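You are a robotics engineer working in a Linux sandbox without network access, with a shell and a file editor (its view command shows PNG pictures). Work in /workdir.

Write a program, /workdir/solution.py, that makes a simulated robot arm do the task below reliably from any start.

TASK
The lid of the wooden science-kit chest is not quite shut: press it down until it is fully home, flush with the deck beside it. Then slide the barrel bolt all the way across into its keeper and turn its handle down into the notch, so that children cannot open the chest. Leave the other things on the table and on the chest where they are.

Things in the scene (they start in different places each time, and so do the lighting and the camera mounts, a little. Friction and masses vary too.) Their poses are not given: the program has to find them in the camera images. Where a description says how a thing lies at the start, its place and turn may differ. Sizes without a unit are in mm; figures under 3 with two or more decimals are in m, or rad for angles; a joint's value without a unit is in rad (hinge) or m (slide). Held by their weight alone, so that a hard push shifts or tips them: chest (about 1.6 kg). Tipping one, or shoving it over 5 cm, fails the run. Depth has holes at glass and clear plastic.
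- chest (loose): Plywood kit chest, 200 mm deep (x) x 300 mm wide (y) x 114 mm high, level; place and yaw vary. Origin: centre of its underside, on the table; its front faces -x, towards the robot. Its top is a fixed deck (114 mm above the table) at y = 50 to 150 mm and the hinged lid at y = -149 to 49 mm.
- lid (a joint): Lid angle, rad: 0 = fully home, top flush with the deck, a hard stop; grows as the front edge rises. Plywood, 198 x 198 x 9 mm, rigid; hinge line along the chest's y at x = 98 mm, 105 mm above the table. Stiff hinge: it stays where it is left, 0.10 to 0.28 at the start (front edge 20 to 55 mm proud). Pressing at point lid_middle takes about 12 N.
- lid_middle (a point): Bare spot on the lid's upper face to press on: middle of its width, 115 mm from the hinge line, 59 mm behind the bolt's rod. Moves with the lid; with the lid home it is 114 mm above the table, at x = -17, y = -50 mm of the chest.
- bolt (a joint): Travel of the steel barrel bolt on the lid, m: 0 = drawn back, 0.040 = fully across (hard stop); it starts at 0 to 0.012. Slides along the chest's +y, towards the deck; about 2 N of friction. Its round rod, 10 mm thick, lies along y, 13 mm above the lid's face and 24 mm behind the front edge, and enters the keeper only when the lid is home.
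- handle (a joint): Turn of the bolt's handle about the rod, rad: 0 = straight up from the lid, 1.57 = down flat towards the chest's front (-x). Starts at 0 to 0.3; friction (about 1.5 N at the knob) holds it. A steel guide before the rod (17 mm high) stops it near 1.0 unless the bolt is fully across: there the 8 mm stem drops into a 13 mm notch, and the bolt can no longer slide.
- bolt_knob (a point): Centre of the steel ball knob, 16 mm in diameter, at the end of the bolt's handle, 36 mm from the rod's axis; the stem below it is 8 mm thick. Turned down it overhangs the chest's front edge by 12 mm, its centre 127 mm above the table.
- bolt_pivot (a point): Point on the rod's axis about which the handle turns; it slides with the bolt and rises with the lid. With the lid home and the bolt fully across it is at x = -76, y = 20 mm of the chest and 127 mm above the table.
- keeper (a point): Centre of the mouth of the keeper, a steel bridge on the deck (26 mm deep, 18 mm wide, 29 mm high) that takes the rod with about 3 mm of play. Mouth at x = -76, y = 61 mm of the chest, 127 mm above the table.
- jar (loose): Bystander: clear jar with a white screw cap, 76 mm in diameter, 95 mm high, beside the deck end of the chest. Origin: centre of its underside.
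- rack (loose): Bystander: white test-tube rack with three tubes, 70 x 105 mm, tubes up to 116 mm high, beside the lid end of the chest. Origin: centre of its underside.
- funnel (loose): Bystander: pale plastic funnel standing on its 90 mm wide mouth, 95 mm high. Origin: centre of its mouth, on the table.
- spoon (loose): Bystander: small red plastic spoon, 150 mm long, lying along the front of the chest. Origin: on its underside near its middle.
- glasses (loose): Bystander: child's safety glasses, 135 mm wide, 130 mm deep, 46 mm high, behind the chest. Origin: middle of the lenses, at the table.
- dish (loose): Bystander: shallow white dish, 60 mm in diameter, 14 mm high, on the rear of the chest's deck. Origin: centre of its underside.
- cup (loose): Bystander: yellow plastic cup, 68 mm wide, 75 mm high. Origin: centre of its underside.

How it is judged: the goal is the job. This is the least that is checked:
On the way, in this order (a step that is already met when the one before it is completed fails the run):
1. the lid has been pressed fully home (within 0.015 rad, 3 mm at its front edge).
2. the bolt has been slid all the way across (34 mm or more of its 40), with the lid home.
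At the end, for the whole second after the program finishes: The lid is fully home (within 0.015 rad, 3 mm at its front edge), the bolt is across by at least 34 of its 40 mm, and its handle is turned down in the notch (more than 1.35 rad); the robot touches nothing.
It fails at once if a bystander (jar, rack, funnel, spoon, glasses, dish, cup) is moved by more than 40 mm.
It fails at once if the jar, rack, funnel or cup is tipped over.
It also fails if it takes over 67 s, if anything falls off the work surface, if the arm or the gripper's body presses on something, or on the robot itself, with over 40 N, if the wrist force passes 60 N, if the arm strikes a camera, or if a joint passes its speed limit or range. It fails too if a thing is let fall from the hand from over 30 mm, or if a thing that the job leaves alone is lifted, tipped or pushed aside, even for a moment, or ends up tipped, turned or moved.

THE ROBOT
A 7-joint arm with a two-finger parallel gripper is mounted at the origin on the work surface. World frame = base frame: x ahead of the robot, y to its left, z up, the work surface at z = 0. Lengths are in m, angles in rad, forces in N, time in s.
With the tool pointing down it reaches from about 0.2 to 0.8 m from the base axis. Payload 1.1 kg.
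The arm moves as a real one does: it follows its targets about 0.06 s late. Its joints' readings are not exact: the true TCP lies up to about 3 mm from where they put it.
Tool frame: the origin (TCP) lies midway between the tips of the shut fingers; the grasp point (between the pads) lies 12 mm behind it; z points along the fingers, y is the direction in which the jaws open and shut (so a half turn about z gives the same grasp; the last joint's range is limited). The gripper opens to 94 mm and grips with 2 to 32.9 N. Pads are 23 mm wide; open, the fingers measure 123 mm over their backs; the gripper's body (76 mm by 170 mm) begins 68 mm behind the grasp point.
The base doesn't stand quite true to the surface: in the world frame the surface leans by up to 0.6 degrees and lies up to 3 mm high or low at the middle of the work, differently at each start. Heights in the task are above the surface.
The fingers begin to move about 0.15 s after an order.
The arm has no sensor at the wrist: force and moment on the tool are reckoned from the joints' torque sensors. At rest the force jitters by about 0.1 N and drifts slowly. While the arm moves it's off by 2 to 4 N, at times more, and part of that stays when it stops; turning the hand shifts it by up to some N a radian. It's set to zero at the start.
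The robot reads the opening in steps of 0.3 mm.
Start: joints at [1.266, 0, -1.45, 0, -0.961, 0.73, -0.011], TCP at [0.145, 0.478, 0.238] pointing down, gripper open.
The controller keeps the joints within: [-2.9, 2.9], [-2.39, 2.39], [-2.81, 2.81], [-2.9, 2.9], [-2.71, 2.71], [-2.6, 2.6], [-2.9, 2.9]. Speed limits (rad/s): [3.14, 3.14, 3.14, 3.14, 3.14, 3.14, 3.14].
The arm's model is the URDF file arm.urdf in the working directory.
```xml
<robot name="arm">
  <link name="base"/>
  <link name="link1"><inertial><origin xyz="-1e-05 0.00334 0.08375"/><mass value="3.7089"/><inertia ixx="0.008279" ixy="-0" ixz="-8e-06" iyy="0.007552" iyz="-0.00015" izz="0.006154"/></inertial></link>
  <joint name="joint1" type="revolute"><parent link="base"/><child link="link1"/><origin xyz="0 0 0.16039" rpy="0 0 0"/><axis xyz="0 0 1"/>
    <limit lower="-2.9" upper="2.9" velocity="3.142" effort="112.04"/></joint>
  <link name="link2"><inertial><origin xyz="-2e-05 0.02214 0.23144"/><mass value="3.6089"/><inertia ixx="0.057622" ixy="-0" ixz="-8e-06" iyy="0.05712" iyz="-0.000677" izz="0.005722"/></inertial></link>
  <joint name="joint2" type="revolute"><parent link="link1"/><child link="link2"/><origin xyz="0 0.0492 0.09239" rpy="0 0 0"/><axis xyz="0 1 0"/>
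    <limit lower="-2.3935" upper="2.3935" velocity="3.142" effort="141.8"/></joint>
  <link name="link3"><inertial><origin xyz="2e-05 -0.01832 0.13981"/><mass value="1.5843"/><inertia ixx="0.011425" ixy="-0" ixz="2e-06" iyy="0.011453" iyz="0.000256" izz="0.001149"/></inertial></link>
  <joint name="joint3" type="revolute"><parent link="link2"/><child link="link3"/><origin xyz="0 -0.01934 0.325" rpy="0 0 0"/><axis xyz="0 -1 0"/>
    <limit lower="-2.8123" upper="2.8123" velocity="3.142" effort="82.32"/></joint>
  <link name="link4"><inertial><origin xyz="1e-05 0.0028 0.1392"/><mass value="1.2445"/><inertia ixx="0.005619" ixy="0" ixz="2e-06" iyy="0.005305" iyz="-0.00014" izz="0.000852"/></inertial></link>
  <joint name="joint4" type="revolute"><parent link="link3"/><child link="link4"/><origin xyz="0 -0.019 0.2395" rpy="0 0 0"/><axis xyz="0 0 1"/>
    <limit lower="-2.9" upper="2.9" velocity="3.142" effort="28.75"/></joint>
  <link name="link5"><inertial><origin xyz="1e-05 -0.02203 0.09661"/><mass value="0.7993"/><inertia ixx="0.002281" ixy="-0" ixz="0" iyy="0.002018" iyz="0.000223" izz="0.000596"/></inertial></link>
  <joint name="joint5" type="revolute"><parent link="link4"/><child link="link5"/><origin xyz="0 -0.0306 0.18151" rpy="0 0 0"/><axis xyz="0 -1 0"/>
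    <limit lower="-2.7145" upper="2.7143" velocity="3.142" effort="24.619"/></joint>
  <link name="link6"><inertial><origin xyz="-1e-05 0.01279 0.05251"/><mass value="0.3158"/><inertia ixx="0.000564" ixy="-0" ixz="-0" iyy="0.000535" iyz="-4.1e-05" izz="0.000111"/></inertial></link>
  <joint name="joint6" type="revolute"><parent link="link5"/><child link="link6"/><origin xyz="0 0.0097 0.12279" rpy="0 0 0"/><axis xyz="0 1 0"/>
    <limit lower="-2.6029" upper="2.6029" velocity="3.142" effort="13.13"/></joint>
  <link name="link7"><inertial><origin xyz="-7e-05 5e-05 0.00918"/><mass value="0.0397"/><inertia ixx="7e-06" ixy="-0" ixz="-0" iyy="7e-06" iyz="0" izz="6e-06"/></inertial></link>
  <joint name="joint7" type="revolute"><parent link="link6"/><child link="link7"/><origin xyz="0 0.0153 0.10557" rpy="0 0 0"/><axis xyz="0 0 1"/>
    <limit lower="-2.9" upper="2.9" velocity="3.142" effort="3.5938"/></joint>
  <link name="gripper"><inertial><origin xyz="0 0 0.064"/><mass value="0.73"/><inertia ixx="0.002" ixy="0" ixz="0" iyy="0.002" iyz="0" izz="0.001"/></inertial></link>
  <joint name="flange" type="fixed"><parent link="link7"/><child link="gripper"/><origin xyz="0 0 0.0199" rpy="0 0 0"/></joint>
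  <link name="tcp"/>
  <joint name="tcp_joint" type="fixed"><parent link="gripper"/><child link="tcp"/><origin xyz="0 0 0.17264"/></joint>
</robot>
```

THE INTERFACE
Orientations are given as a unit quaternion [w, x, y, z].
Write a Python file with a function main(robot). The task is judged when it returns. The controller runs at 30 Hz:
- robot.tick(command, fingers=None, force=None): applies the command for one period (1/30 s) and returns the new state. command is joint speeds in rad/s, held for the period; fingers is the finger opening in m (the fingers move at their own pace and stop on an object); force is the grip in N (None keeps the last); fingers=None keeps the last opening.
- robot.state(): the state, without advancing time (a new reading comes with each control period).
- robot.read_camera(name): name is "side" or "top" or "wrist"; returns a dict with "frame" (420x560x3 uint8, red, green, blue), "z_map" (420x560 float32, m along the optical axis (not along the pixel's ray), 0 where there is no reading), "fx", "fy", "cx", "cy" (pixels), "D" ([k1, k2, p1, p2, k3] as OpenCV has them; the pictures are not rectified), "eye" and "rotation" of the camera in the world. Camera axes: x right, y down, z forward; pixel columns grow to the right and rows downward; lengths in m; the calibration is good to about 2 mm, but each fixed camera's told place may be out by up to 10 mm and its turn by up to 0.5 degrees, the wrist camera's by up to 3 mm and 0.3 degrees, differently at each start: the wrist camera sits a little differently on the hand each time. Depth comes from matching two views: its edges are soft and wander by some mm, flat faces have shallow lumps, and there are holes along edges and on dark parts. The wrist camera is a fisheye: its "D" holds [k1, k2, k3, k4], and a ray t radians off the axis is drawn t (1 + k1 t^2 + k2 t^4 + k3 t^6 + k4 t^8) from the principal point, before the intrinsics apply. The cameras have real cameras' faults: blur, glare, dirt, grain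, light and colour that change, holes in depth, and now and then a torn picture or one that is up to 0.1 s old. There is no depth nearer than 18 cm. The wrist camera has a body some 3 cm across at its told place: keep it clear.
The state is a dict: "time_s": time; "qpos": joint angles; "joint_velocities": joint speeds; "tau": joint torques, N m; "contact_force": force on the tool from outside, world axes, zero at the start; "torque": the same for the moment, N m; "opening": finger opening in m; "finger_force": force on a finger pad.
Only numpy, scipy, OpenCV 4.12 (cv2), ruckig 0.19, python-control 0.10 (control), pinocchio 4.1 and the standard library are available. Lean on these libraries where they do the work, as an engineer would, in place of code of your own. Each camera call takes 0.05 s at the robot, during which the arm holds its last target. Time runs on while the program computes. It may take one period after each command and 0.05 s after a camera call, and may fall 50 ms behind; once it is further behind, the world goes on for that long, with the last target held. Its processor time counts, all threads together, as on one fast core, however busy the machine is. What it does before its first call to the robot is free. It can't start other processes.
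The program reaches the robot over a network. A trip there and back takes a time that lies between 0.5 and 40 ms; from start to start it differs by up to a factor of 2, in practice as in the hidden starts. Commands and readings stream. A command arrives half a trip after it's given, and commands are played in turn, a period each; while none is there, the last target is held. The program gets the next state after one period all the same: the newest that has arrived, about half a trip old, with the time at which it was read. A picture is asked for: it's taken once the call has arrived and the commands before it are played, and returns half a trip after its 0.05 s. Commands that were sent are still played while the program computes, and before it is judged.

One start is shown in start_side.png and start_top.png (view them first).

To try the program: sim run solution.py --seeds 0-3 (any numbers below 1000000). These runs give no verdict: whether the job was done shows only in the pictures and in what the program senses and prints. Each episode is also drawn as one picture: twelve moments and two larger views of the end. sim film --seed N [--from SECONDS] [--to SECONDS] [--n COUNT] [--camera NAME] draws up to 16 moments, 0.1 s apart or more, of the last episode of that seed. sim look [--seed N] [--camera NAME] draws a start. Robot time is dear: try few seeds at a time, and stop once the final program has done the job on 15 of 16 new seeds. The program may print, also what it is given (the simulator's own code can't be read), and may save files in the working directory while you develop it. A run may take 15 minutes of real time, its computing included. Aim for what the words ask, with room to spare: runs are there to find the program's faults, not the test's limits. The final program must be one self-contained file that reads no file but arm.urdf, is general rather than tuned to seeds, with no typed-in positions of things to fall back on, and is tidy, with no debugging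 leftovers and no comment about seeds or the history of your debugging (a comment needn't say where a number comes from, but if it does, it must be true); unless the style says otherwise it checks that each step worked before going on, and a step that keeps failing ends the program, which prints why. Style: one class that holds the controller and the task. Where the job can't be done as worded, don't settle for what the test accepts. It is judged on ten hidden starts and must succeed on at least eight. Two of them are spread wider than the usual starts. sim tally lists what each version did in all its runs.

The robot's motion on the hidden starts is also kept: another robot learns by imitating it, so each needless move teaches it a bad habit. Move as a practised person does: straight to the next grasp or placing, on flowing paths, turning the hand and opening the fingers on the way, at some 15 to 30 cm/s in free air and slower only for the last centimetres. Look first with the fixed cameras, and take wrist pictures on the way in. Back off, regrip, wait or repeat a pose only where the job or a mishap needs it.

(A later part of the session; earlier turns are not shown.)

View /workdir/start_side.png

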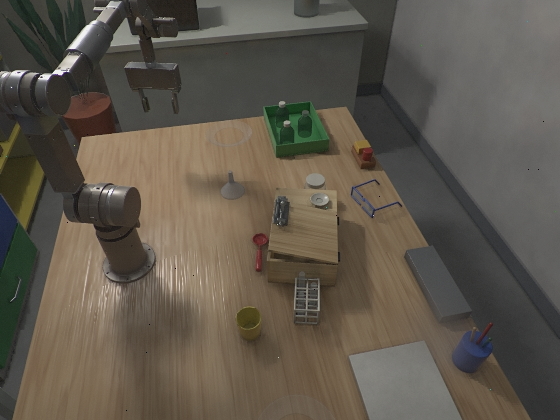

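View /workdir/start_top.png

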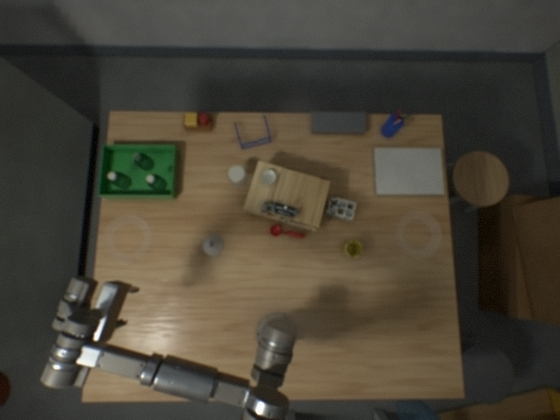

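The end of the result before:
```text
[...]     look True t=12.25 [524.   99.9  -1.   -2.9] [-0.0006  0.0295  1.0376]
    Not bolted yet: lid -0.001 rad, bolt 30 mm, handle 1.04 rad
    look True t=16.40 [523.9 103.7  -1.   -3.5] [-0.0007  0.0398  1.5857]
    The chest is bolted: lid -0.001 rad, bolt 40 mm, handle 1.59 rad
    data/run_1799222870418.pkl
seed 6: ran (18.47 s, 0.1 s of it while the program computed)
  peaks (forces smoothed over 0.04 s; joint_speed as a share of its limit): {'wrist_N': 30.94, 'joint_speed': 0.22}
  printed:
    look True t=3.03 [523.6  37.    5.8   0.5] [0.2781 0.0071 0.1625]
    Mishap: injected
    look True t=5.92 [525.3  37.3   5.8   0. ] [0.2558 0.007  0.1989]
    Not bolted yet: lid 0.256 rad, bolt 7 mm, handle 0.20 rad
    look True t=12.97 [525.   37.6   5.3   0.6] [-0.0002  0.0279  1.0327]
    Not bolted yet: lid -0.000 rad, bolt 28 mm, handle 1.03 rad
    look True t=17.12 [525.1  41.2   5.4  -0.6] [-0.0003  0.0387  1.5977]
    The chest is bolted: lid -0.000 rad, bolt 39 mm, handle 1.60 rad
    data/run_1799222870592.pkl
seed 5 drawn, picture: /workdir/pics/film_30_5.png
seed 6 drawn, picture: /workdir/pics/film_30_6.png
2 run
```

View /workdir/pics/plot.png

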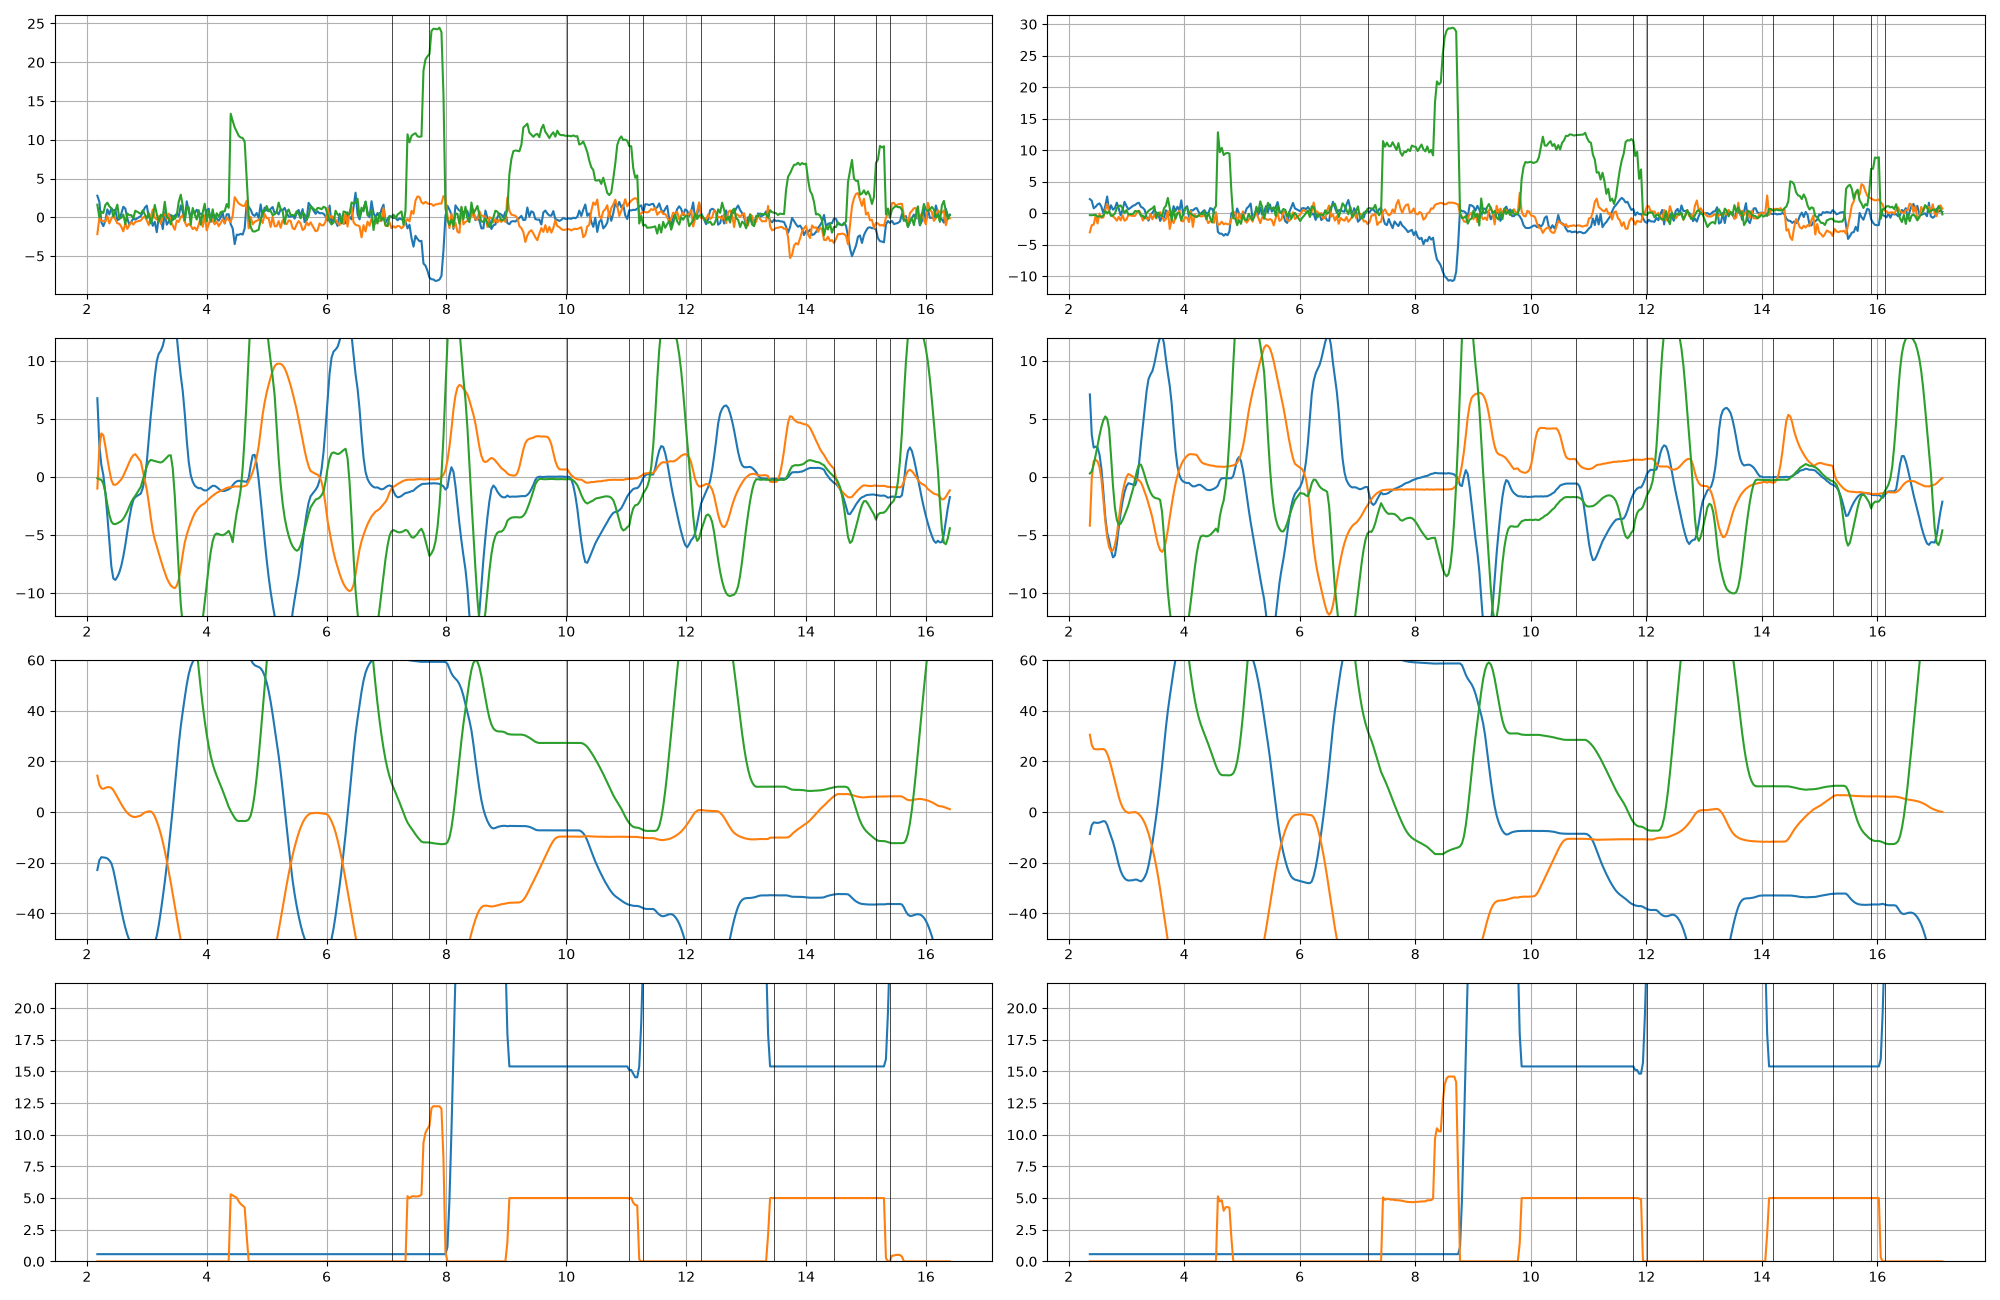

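```bash
cd /workdir; sed -n '/^class ChestBolter/,$p' solution.py; sim run solution.py --seeds 100-107 | grep -v drawn
```

```text
class ChestBolter:
    """The arm's controller and the task."""

    def __init__(self, robot):
        self.robot = robot
        self.model = pin.buildModelFromUrdf("arm.urdf")
        self.data = self.model.createData()
        self.tcp = self.model.getFrameId("tcp")
        self.state = robot.state()
        self.joints = np.array(self.state["qpos"])  # the arm's joint target
        self.wrist_rays = None
        self.chest = None  # newest estimate of the chest's pose
        self.frame = None  # follows that estimate smoothly; the hand moves in this frame
        self.tip = None    # the commanded TCP
        self.turn = None   # the commanded hand's rotation vector away from square with the chest
        self.lid = self.bolt = self.handle = None
        self.idle_force = np.zeros(3)  # the force reading with the hand free

    # ---- control

    def hand_pose(self, joints):
        pin.framesForwardKinematics(self.model, self.data, joints)
        return self.data.oMf[self.tcp].copy()

    def measured_tip(self):
        return self.frame.actInv(self.hand_pose(self.state["qpos"]).translation)

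    def force(self):
        return self.frame.rotation.T @ (self.state["contact_force"] - self.idle_force)

    def learn_idle_force(self):
        """Track the reading's offset, which changes with the arm's pose. The hand must be free."""
        self.idle_force += 0.2 * (self.state["contact_force"] - self.idle_force)

    def step(self, tip, turn=None, fingers=None, grip=None):
        """Command the TCP to `tip` for one period. Without a `turn` the hand settles square."""
        self.turn = 0.9 * self.turn if turn is None else turn
        self.frame = pin.SE3.Interpolate(self.frame, self.chest, 0.15)
        goal = self.frame * pin.SE3(pin.exp3(self.turn) @ HAND_DOWN, np.array(tip))
        joints = self.joints.copy()
        for _ in range(2):
            error = pin.log6(self.hand_pose(joints).actInv(goal)).vector
            jacobian = pin.computeFrameJacobian(self.model, self.data, joints, self.tcp, pin.LOCAL)
            unroll = -0.05 * joints * np.eye(7)[3]  # spare freedom keeps the forearm unrolled
            joints += unroll + jacobian.T @ np.linalg.solve(jacobian @ jacobian.T + 1e-5 * np.eye(6),
                                                            error - jacobian @ unroll)
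        joints = np.clip(joints, self.model.lowerPositionLimit + 0.05, self.model.upperPositionLimit - 0.05)
        speeds = (joints - self.joints) / DT
        speeds /= max(1.0, abs(speeds).max() / MAX_JOINT_SPEED)
        self.joints += speeds * DT
        self.tip = np.array(tip)
        self.state = self.robot.tick(speeds, fingers=fingers, force=grip)

    @staticmethod
    def pace(path, speed, end_speed=0.0, acceleration=0.7):
        """Yield, per period, the point reached on a path and the share of it covered."""
        along = np.r_[0.0, np.cumsum(np.linalg.norm(np.diff(path, axis=0), axis=1))]
        request, profile = InputParameter(1), Trajectory(1)
        request.current_position, request.target_position = [0.0], [along[-1]]
        request.target_velocity, request.max_velocity = [end_speed], [speed]
        request.max_acceleration, request.max_jerk = [acceleration], [5.0]
        Ruckig(1).calculate(request, profile)
        for time in np.linspace(0, profile.duration, int(np.ceil(profile.duration / DT)) + 1)[1:]:
            covered = profile.at_time(time)[0][0]
            yield np.array([np.interp(covered, along, axis) for axis in path.T]), covered / along[-1]

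    def follow(self, path, speed, end_speed=0.0, fingers=None):
        for tip, _ in self.pace(path, speed, end_speed):
            self.step(tip, fingers=fingers)

    # ---- looking

    def find_chest(self):
        """Find the chest with a fixed camera."""
        for name in ("top", "side") * ATTEMPTS:
            picture = self.robot.read_camera(name)
            try:
                view = level_view(picture, pixel_rays(picture, False, 1), 1)
                self.chest, self.lid = fit_chest(view, np.r_[search_chest(view), 0.19])
                break
            except StepFailed as problem:
                print(f"{name} camera: {problem}")
        else:
            raise StepFailed("neither fixed camera shows the chest")
        self.wrist_rays = pixel_rays(self.robot.read_camera("wrist"), True, 1)
        self.frame = self.chest.copy()
        hand = self.frame.actInv(self.hand_pose(self.joints))
        self.tip, self.turn = hand.translation.copy(), pin.log3(hand.rotation @ HAND_DOWN)

    def look(self):
        """Update the chest, lid, bolt and handle from a wrist picture; False if it is no good."""
        picture = self.robot.read_camera("wrist")
        try:
            view = level_view(picture, self.wrist_rays[::3, ::3], 3)
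            known = view.table.actInv(self.chest)
            guess = np.r_[known.translation[:2], pin.rpy.matrixToRpy(known.rotation)[2], self.lid]
            self.chest, self.lid = fit_chest(view, guess)
            self.bolt, self.handle = fit_knob(picture, self.wrist_rays, self.chest, self.lid)
        except StepFailed as problem:
            print(f"wrist camera: {problem}")
            return False
        return True

    def back_off_and_look(self):
        """Rise up and back to where the wrist camera sees the whole bolt, and look."""
        viewpoint = on_lid(VIEWPOINT, self.lid)
        rise = np.r_[self.tip[:2], max(self.tip[2], viewpoint[2])]
        self.follow(bezier(self.tip, rise, viewpoint), FREE_SPEED)
        if not any(self.look() for _ in range(ATTEMPTS)):
            raise StepFailed("the wrist camera cannot make out the lid and the knob")

    # ---- the task

    def path_to_lid(self):
        """Straight across at travel height, then round and down to just above the lid's middle."""
        end = on_lid(LID_MIDDLE + [0, 0, 0.012], self.lid)
        corner = np.r_[end[:2], TRAVEL_HEIGHT]
        distance = np.linalg.norm(corner - self.tip)
        bend = corner + (self.tip - corner) * min(0.10 / distance, 0.5)
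        return np.vstack([self.tip, bezier(bend, corner, end)])

    def approach(self):
        """Go to the lid, squaring the hand, shutting the fingers and looking on the way."""
        turn, path = self.turn, self.path_to_lid()
        look_distances = [0.20, 0.16, 0.12]
        for tip, share in self.pace(path, FREE_SPEED, WORK_SPEED, 0.5):
            turn_left = 0.5 + 0.5 * np.cos(np.pi * min(share / 0.7, 1.0))
            self.step(tip, turn * turn_left, fingers=0.0, grip=KNOB_GRIP)
            self.learn_idle_force()
            if self.bolt is None and np.linalg.norm((tip - path[-1])[:2]) < look_distances[0]:
                look_distances.pop(0)
                if not self.look() and not look_distances:
                    self.back_off_and_look()
                    self.follow(self.path_to_lid(), FREE_SPEED, WORK_SPEED)
                    return

    def press_lid(self):
        """Follow the lid's arc down until it stops dead at the deck's height."""
        lid = (self.tip[2] - TOP) / LID_LEVER
        offset = self.tip - on_lid(LID_MIDDLE, lid)
        heights = deque(maxlen=5)
        while True:
            height, force = self.measured_tip()[2] - TOP, self.force()[2]
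            heights.append(height)
            stalled = len(heights) == heights.maxlen and heights[0] - height < 0.0004
            if height < 0.007 and force > (18 if stalled else 30):
                break
            if force > 30 or lid < -0.25:
                raise StepFailed(f"the press ended {height * 1000:.0f} mm above the deck at {force:.0f} N")
            lid -= np.interp(height, [0.003, 0.012], [0.02, WORK_SPEED]) * DT / LID_LEVER
            offset *= 0.9
            self.step(on_lid(LID_MIDDLE, max(lid, 0.0)) + [0, 0, min(lid, 0.0) * LID_LEVER] + offset)
        self.lid = 0.0
        self.chest = self.chest * pin.SE3(np.eye(3), np.array([0.0, 0.0, height]))  # touch beats sight

    def grasp_knob(self):
        """Hop over to the knob, opening on the way, and pinch it along the rod."""
        end = knob_at(self.bolt, self.handle) - KNOB_IN_HAND
        rise = np.r_[self.tip[:2], max(self.tip[2], 0.165)]
        over = np.r_[0.6 * self.tip[0] + 0.4 * end[0], end[1], 0.195]
        for tip, share in self.pace(bezier(self.tip, rise, over, np.r_[end[:2], 0.190], end), HOP_SPEED):
            # The fingers react late, so the order to shut goes out just before the hand arrives.
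            self.step(tip, fingers=KNOB_OPENING if 0.02 < share < 0.99 else 0.0)
            if share > 0.4:
                if np.linalg.norm(self.force()) > 12:
                    raise StepFailed("the fingers met something on the way to the knob")
                self.learn_idle_force()
        openings = deque(maxlen=3)
        for _ in range(30):
            self.step(end, fingers=0.0)
            openings.append(self.state["opening"])
            if openings[0] < 0.025 and len(openings) == openings.maxlen and np.ptp(openings) < 0.0005:
                break
        self.check_hold("the fingers missed the knob")

    def check_hold(self, complaint):
        if abs(self.state["opening"] - 2 * KNOB_RADIUS) > 0.005:
            raise StepFailed(f"{complaint} (opening {self.state['opening'] * 1000:.0f} mm)")

    def slide_bolt(self):
        """Slide the bolt across, feeling for its stop so as not to shove the chest."""
        start, across = self.measured_tip()[1], knob_at(BOLT_TRAVEL, self.handle)[1]
        drag = deque([BOLT_FRICTION] * 4, maxlen=14)

        def slide_to(tip):
            """One period of sliding. True when the drag steps up near where the stop should be."""
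            self.step(tip)
            reached = self.measured_tip()[1]
            if reached > start + 0.001:
                drag.append(-self.force()[1])
            *before, previous, latest = drag
            return reached > across - 0.003 and min(previous, latest) > np.median(before) + 2.0

        nearly = knob_at(max(BOLT_TRAVEL - 0.003, self.bolt + 0.001), self.handle) - KNOB_IN_HAND
        for tip, _ in self.pace(np.array([self.tip, nearly]), WORK_SPEED, FEEL_SPEED, 0.3):
            slide_to(tip)
        while self.measured_tip()[1] < across + 0.006 and self.tip[1] < across + 0.018:
            if slide_to(self.tip + [0, FEEL_SPEED * DT, 0]):
                break
        if self.measured_tip()[1] < across - 0.005:
            raise StepFailed("the bolt stuck short of its stop")
        self.check_hold("the knob slipped out while sliding")

    def turn_handle(self):
        """Lead the knob round the rod, keeping the bolt at its stop, until the handle bottoms."""
        stop = self.measured_tip()[1]
        # Friction makes the base joint trail its target by some mm at the hand. If the turn
        # reverses that joint, give the lead back at once; feedback takes care of the rest.
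        base_reverses = np.cross(self.frame.act(self.tip), self.frame.rotation[:, 0])[2] > 0
        surplus = max(0.004, self.tip[1] - stop - 0.001) if base_reverses else 0.001

        def lead_knob(x, z):
            nonlocal surplus
            y = self.tip[1] - 0.3 * surplus + 0.15 * (stop - self.measured_tip()[1])
            surplus *= 0.7
            self.step([x, np.clip(y, stop - 0.010, stop + 0.012), z])

        angles = np.linspace(min(self.handle, HANDLE_DOWN - 0.1), HANDLE_DOWN, 60)
        arc = np.array([knob_at(BOLT_TRAVEL, angle) for angle in angles]) - KNOB_IN_HAND
        for (x, _, z), _ in self.pace(arc, WORK_SPEED, 2 * FEEL_SPEED, 0.3):
            lead_knob(x, z)
        while self.force()[2] < 6 and self.tip[2] > TOP - 0.010:
            lead_knob(self.tip[0], self.tip[2] - 2 * FEEL_SPEED * DT)
        self.check_hold("the knob slipped out while turning")

    def let_go(self):
        for _ in range(15):
            if not KNOB_RADIUS < self.state["opening"] < 2 * KNOB_RADIUS + 0.006:
                break
            self.step(self.tip, fingers=KNOB_OPENING)

    def run(self):
        self.find_chest()
        self.approach()
        for attempt in range(ATTEMPTS):
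            try:
                if self.lid > LID_HOME:
                    if attempt > 0:
                        self.follow(self.path_to_lid(), FREE_SPEED, WORK_SPEED, fingers=0.0)
                    self.press_lid()
                self.grasp_knob()
                self.slide_bolt()
                self.turn_handle()
            except StepFailed as problem:
                print(f"Mishap: {problem}")
            self.let_go()
            self.back_off_and_look()
            seen = f"lid {self.lid:.3f} rad, bolt {self.bolt * 1000:.0f} mm, handle {self.handle:.2f} rad"
            if self.lid <= LID_HOME and self.bolt > BOLT_ACROSS and self.handle > HANDLE_HOME:
                print(f"The chest is bolted: {seen}")
                return
            print(f"Not bolted yet: {seen}")
        raise StepFailed(f"the chest is still not bolted after {ATTEMPTS} attempts")


def main(robot):
    try:
        ChestBolter(robot).run()
    except StepFailed as problem:
        print(f"Stopped: {problem}")
seed 100: ran (11.44 s, 0.1 s of it while the program computed)
  peaks (forces smoothed over 0.04 s; joint_speed as a share of its limit): {'wrist_N': 23.88, 'joint_speed': 0.21}
  printed:
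    The chest is bolted: lid -0.001 rad, bolt 39 mm, handle 1.57 rad
seed 101: ran (10.84 s, 0.1 s of it while the program computed)
  peaks (forces smoothed over 0.04 s; joint_speed as a share of its limit): {'wrist_N': 25.91, 'joint_speed': 0.22}
  printed:
    The chest is bolted: lid -0.002 rad, bolt 40 mm, handle 1.58 rad
seed 102: ran (10.7 s, 0.1 s of it while the program computed)
  peaks (forces smoothed over 0.04 s; joint_speed as a share of its limit): {'wrist_N': 30.17, 'joint_speed': 0.25}
  printed:
    The chest is bolted: lid -0.001 rad, bolt 39 mm, handle 1.57 rad
seed 103: ran (11.14 s, 0.1 s of it while the program computed)
  peaks (forces smoothed over 0.04 s; joint_speed as a share of its limit): {'wrist_N': 25.46, 'joint_speed': 0.22}
  printed:
    The chest is bolted: lid -0.000 rad, bolt 39 mm, handle 1.57 rad
seed 104: ran (10.97 s, 0.09 s of it while the program computed)
  peaks (forces smoothed over 0.04 s; joint_speed as a share of its limit): {'wrist_N': 29.6, 'joint_speed': 0.26}
  printed:
    The chest is bolted: lid -0.001 rad, bolt 40 mm, handle 1.59 rad
seed 105: ran (10.87 s, 0.1 s of it while the program computed)
  peaks (forces smoothed over 0.04 s; joint_speed as a share of its limit): {'wrist_N': 28.16, 'joint_speed': 0.22}
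  printed:
    The chest is bolted: lid -0.001 rad, bolt 40 mm, handle 1.58 rad
seed 106: ran (11.93 s, 0.12 s of it while the program computed)
  peaks (forces smoothed over 0.04 s; joint_speed as a share of its limit): {'wrist_N': 23.14, 'joint_speed': 0.21}
  printed:
    The chest is bolted: lid 0.001 rad, bolt 41 mm, handle 1.59 rad
seed 107: ran (11.22 s, 0.11 s of it while the program computed)
  peaks (forces smoothed over 0.04 s; joint_speed as a share of its limit): {'wrist_N': 27.14, 'joint_speed': 0.24}
  printed:
    The chest is bolted: lid -0.001 rad, bolt 38 mm, handle 1.57 rad
8 run
```

```bash
cd /workdir; sim run solution.py --seeds 108-115 | grep -v "printed"; python - <<'E'
import cv2,glob,numpy as np
I=[]
for s in range(100,116):
    im=cv2.imread(glob.glob('pics/film_*_%d.png'%s)[0]);I.append(cv2.resize(im[735:935,160:440],(490,350),interpolation=cv2.INTER_CUBIC))
cv2.imwrite('pics/ends.png',np.vstack([np.hstack(I[i:i+4]) for i in range(0,16,4)]))
E
sim film --seed 110 --from 3 --to 10 --n 16 --camera side; sim tally | tail -15
```

View /workdir/pics/ends.png

```text
seed 108: ran (10.72 s, 0.12 s of it while the program computed)
  peaks (forces smoothed over 0.04 s; joint_speed as a share of its limit): {'wrist_N': 27.67, 'joint_speed': 0.24}
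    The chest is bolted: lid 0.001 rad, bolt 41 mm, handle 1.58 rad
seed 109: ran (11.22 s, 0.12 s of it while the program computed)
  peaks (forces smoothed over 0.04 s; joint_speed as a share of its limit): {'wrist_N': 26.87, 'joint_speed': 0.23}
    The chest is bolted: lid -0.001 rad, bolt 37 mm, handle 1.57 rad
seed 110: ran (10.85 s, 0.11 s of it while the program computed)
  peaks (forces smoothed over 0.04 s; joint_speed as a share of its limit): {'wrist_N': 24.2, 'joint_speed': 0.21}
    The chest is bolted: lid 0.000 rad, bolt 40 mm, handle 1.56 rad
seed 111: ran (11.08 s, 0.11 s of it while the program computed)
  peaks (forces smoothed over 0.04 s; joint_speed as a share of its limit): {'wrist_N': 26.61, 'joint_speed': 0.22}
    The chest is bolted: lid -0.001 rad, bolt 40 mm, handle 1.57 rad
seed 112: ran (10.67 s, 0.12 s of it while the program computed)
  peaks (forces smoothed over 0.04 s; joint_speed as a share of its limit): {'wrist_N': 26.92, 'joint_speed': 0.27}
    The chest is bolted: lid 0.001 rad, bolt 40 mm, handle 1.59 rad
seed 113: ran (11.43 s, 0.12 s of it while the program computed)
  peaks (forces smoothed over 0.04 s; joint_speed as a share of its limit): {'wrist_N': 29.14, 'joint_speed': 0.25}
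    The chest is bolted: lid -0.001 rad, bolt 40 mm, handle 1.60 rad
seed 114: ran (10.92 s, 0.12 s of it while the program computed)
  peaks (forces smoothed over 0.04 s; joint_speed as a share of its limit): {'wrist_N': 26.36, 'joint_speed': 0.24}
    The chest is bolted: lid 0.001 rad, bolt 38 mm, handle 1.59 rad
seed 115: ran (10.5 s, 0.1 s of it while the program computed)
  peaks (forces smoothed over 0.04 s; joint_speed as a share of its limit): {'wrist_N': 27.1, 'joint_speed': 0.21}
    The chest is bolted: lid -0.001 rad, bolt 42 mm, handle 1.58 rad
seed 108 drawn, picture: /workdir/pics/film_46_108.png
seed 109 drawn, picture: /workdir/pics/film_46_109.png
seed 110 drawn, picture: /workdir/pics/film_46_110.png
seed 111 drawn, picture: /workdir/pics/film_46_111.png
seed 112 drawn, picture: /workdir/pics/film_46_112.png
seed 113 drawn, picture: /workdir/pics/film_46_113.png
seed 114 drawn, picture: /workdir/pics/film_46_114.png
seed 115 drawn, picture: /workdir/pics/film_46_115.png
8 run
picture: /workdir/pics/part_0_110.png
version 1, probe0.py: 12 runs, on seeds 0-11; peak wrist force 0 N, highest fall 0 mm, largest shift of a thing to be left alone 0 mm
version 2, probe1.py: 3 runs, on seeds 0-2; peak wrist force 28 N, highest fall 0 mm, largest shift of a thing to be left alone 0 mm
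version 3, dev.py: 3 runs, on seeds 0-2; peak wrist force 29 N, highest fall 0 mm, largest shift of a thing to be left alone 3 mm
version 4, dev.py: 4 runs, on seeds 1-4; peak wrist force 27 N, highest fall 0 mm, largest shift of a thing to be left alone 1 mm
version 5, dev.py: 4 runs, on seeds 8-11; peak wrist force 30 N, highest fall 0 mm, largest shift of a thing to be left alone 1 mm
version 6, dev.py: 2 runs, on seeds 5-6; peak wrist force 31 N, highest fall 0 mm, largest shift of a thing to be left alone 4 mm
version 7, dev.py: 2 runs, on seeds 5-6; peak wrist force 31 N, highest fall 0 mm, largest shift of a thing to be left alone 3 mm
version 8, solution.py as it stands: 16 runs, on seeds 100-115; peak wrist force 30 N, highest fall 0 mm, largest shift of a thing to be left alone 2 mm
```

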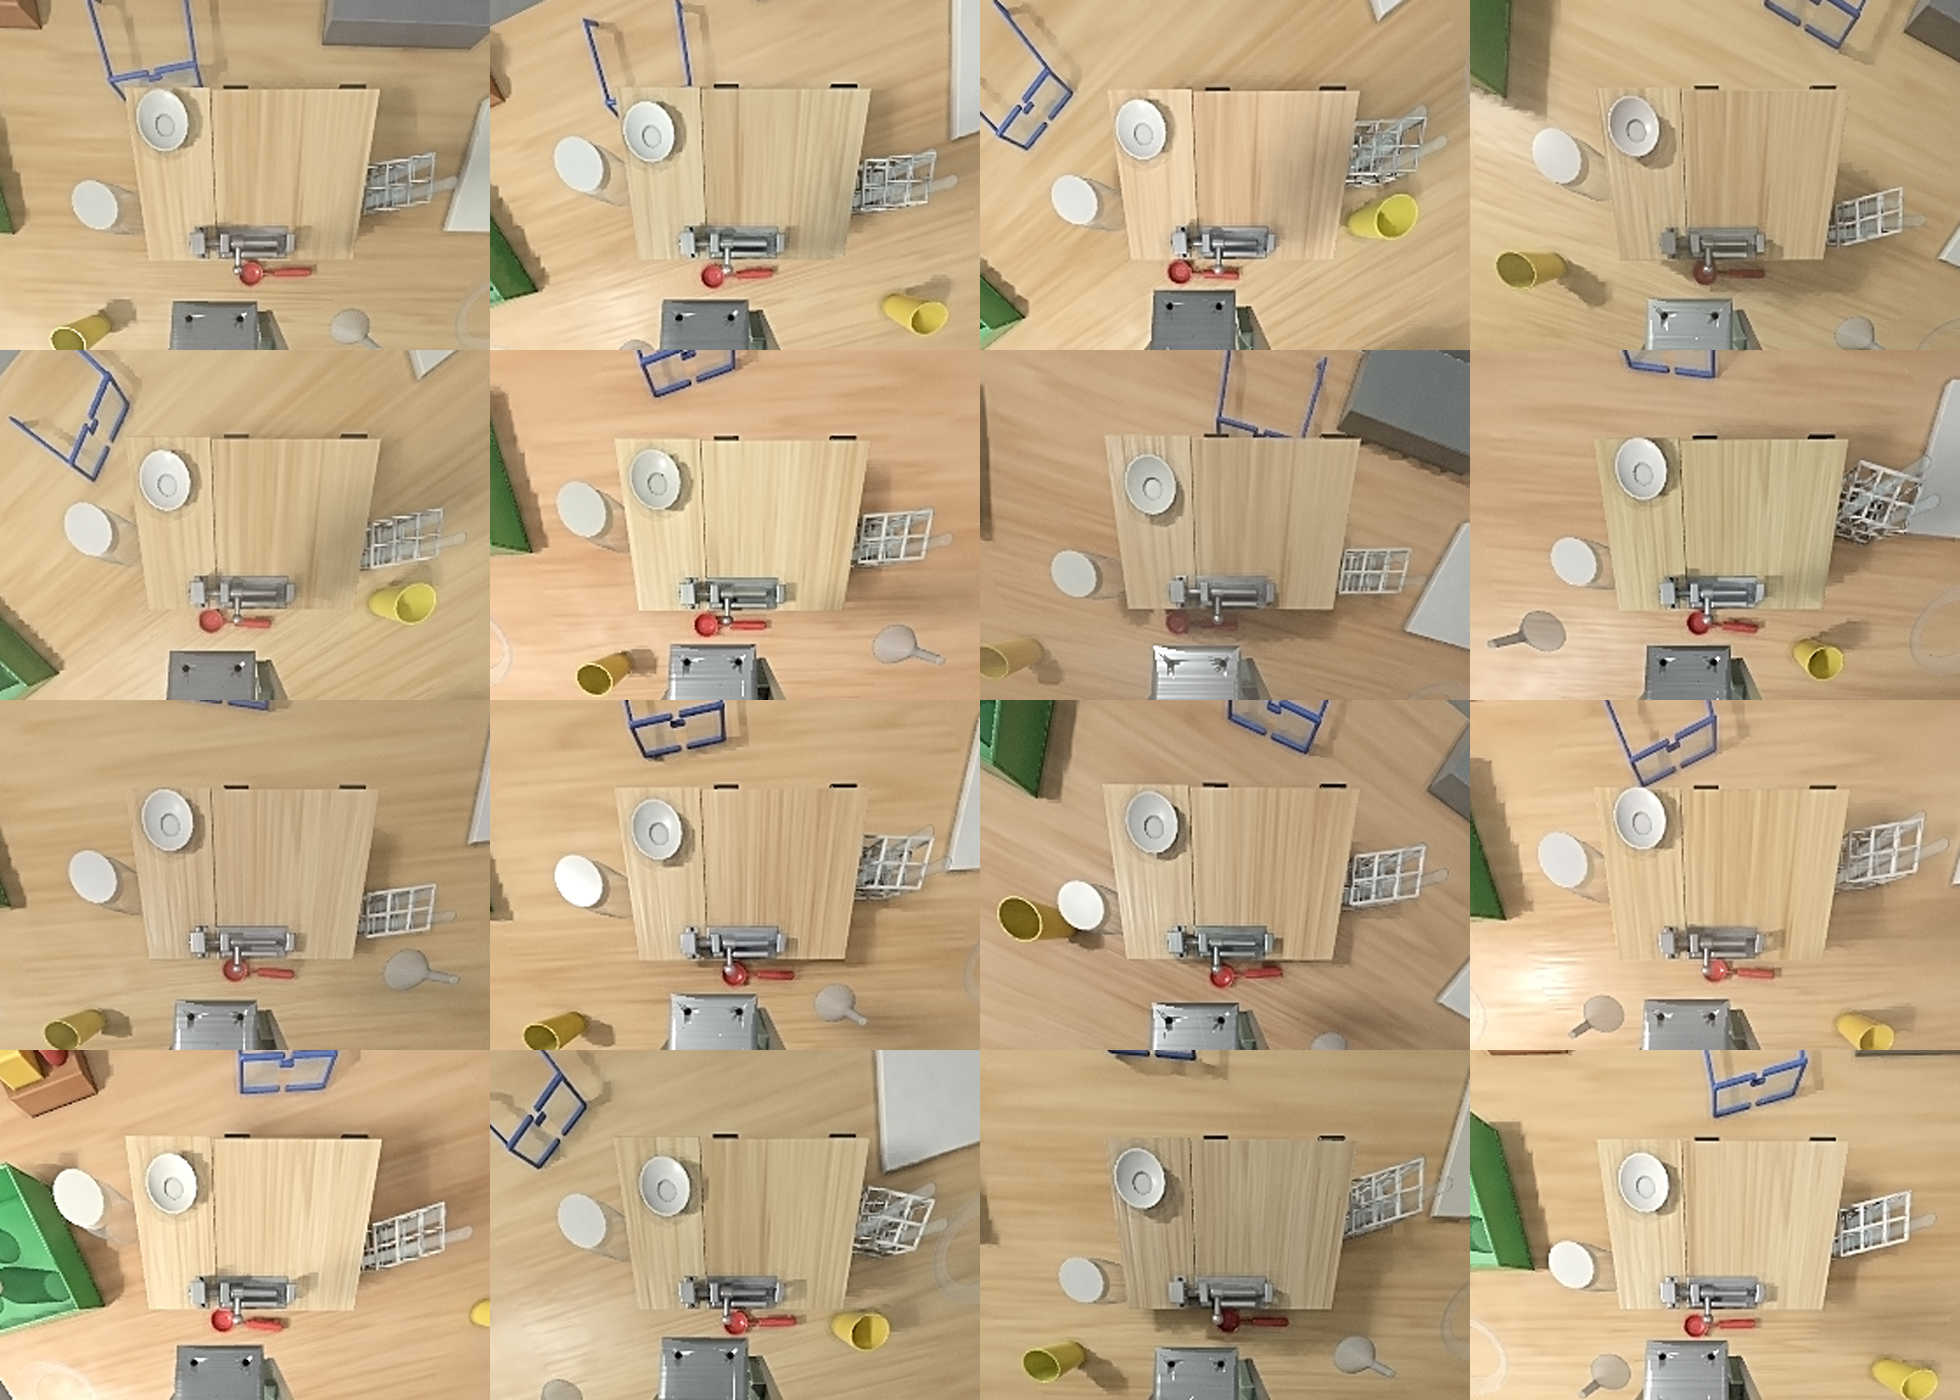

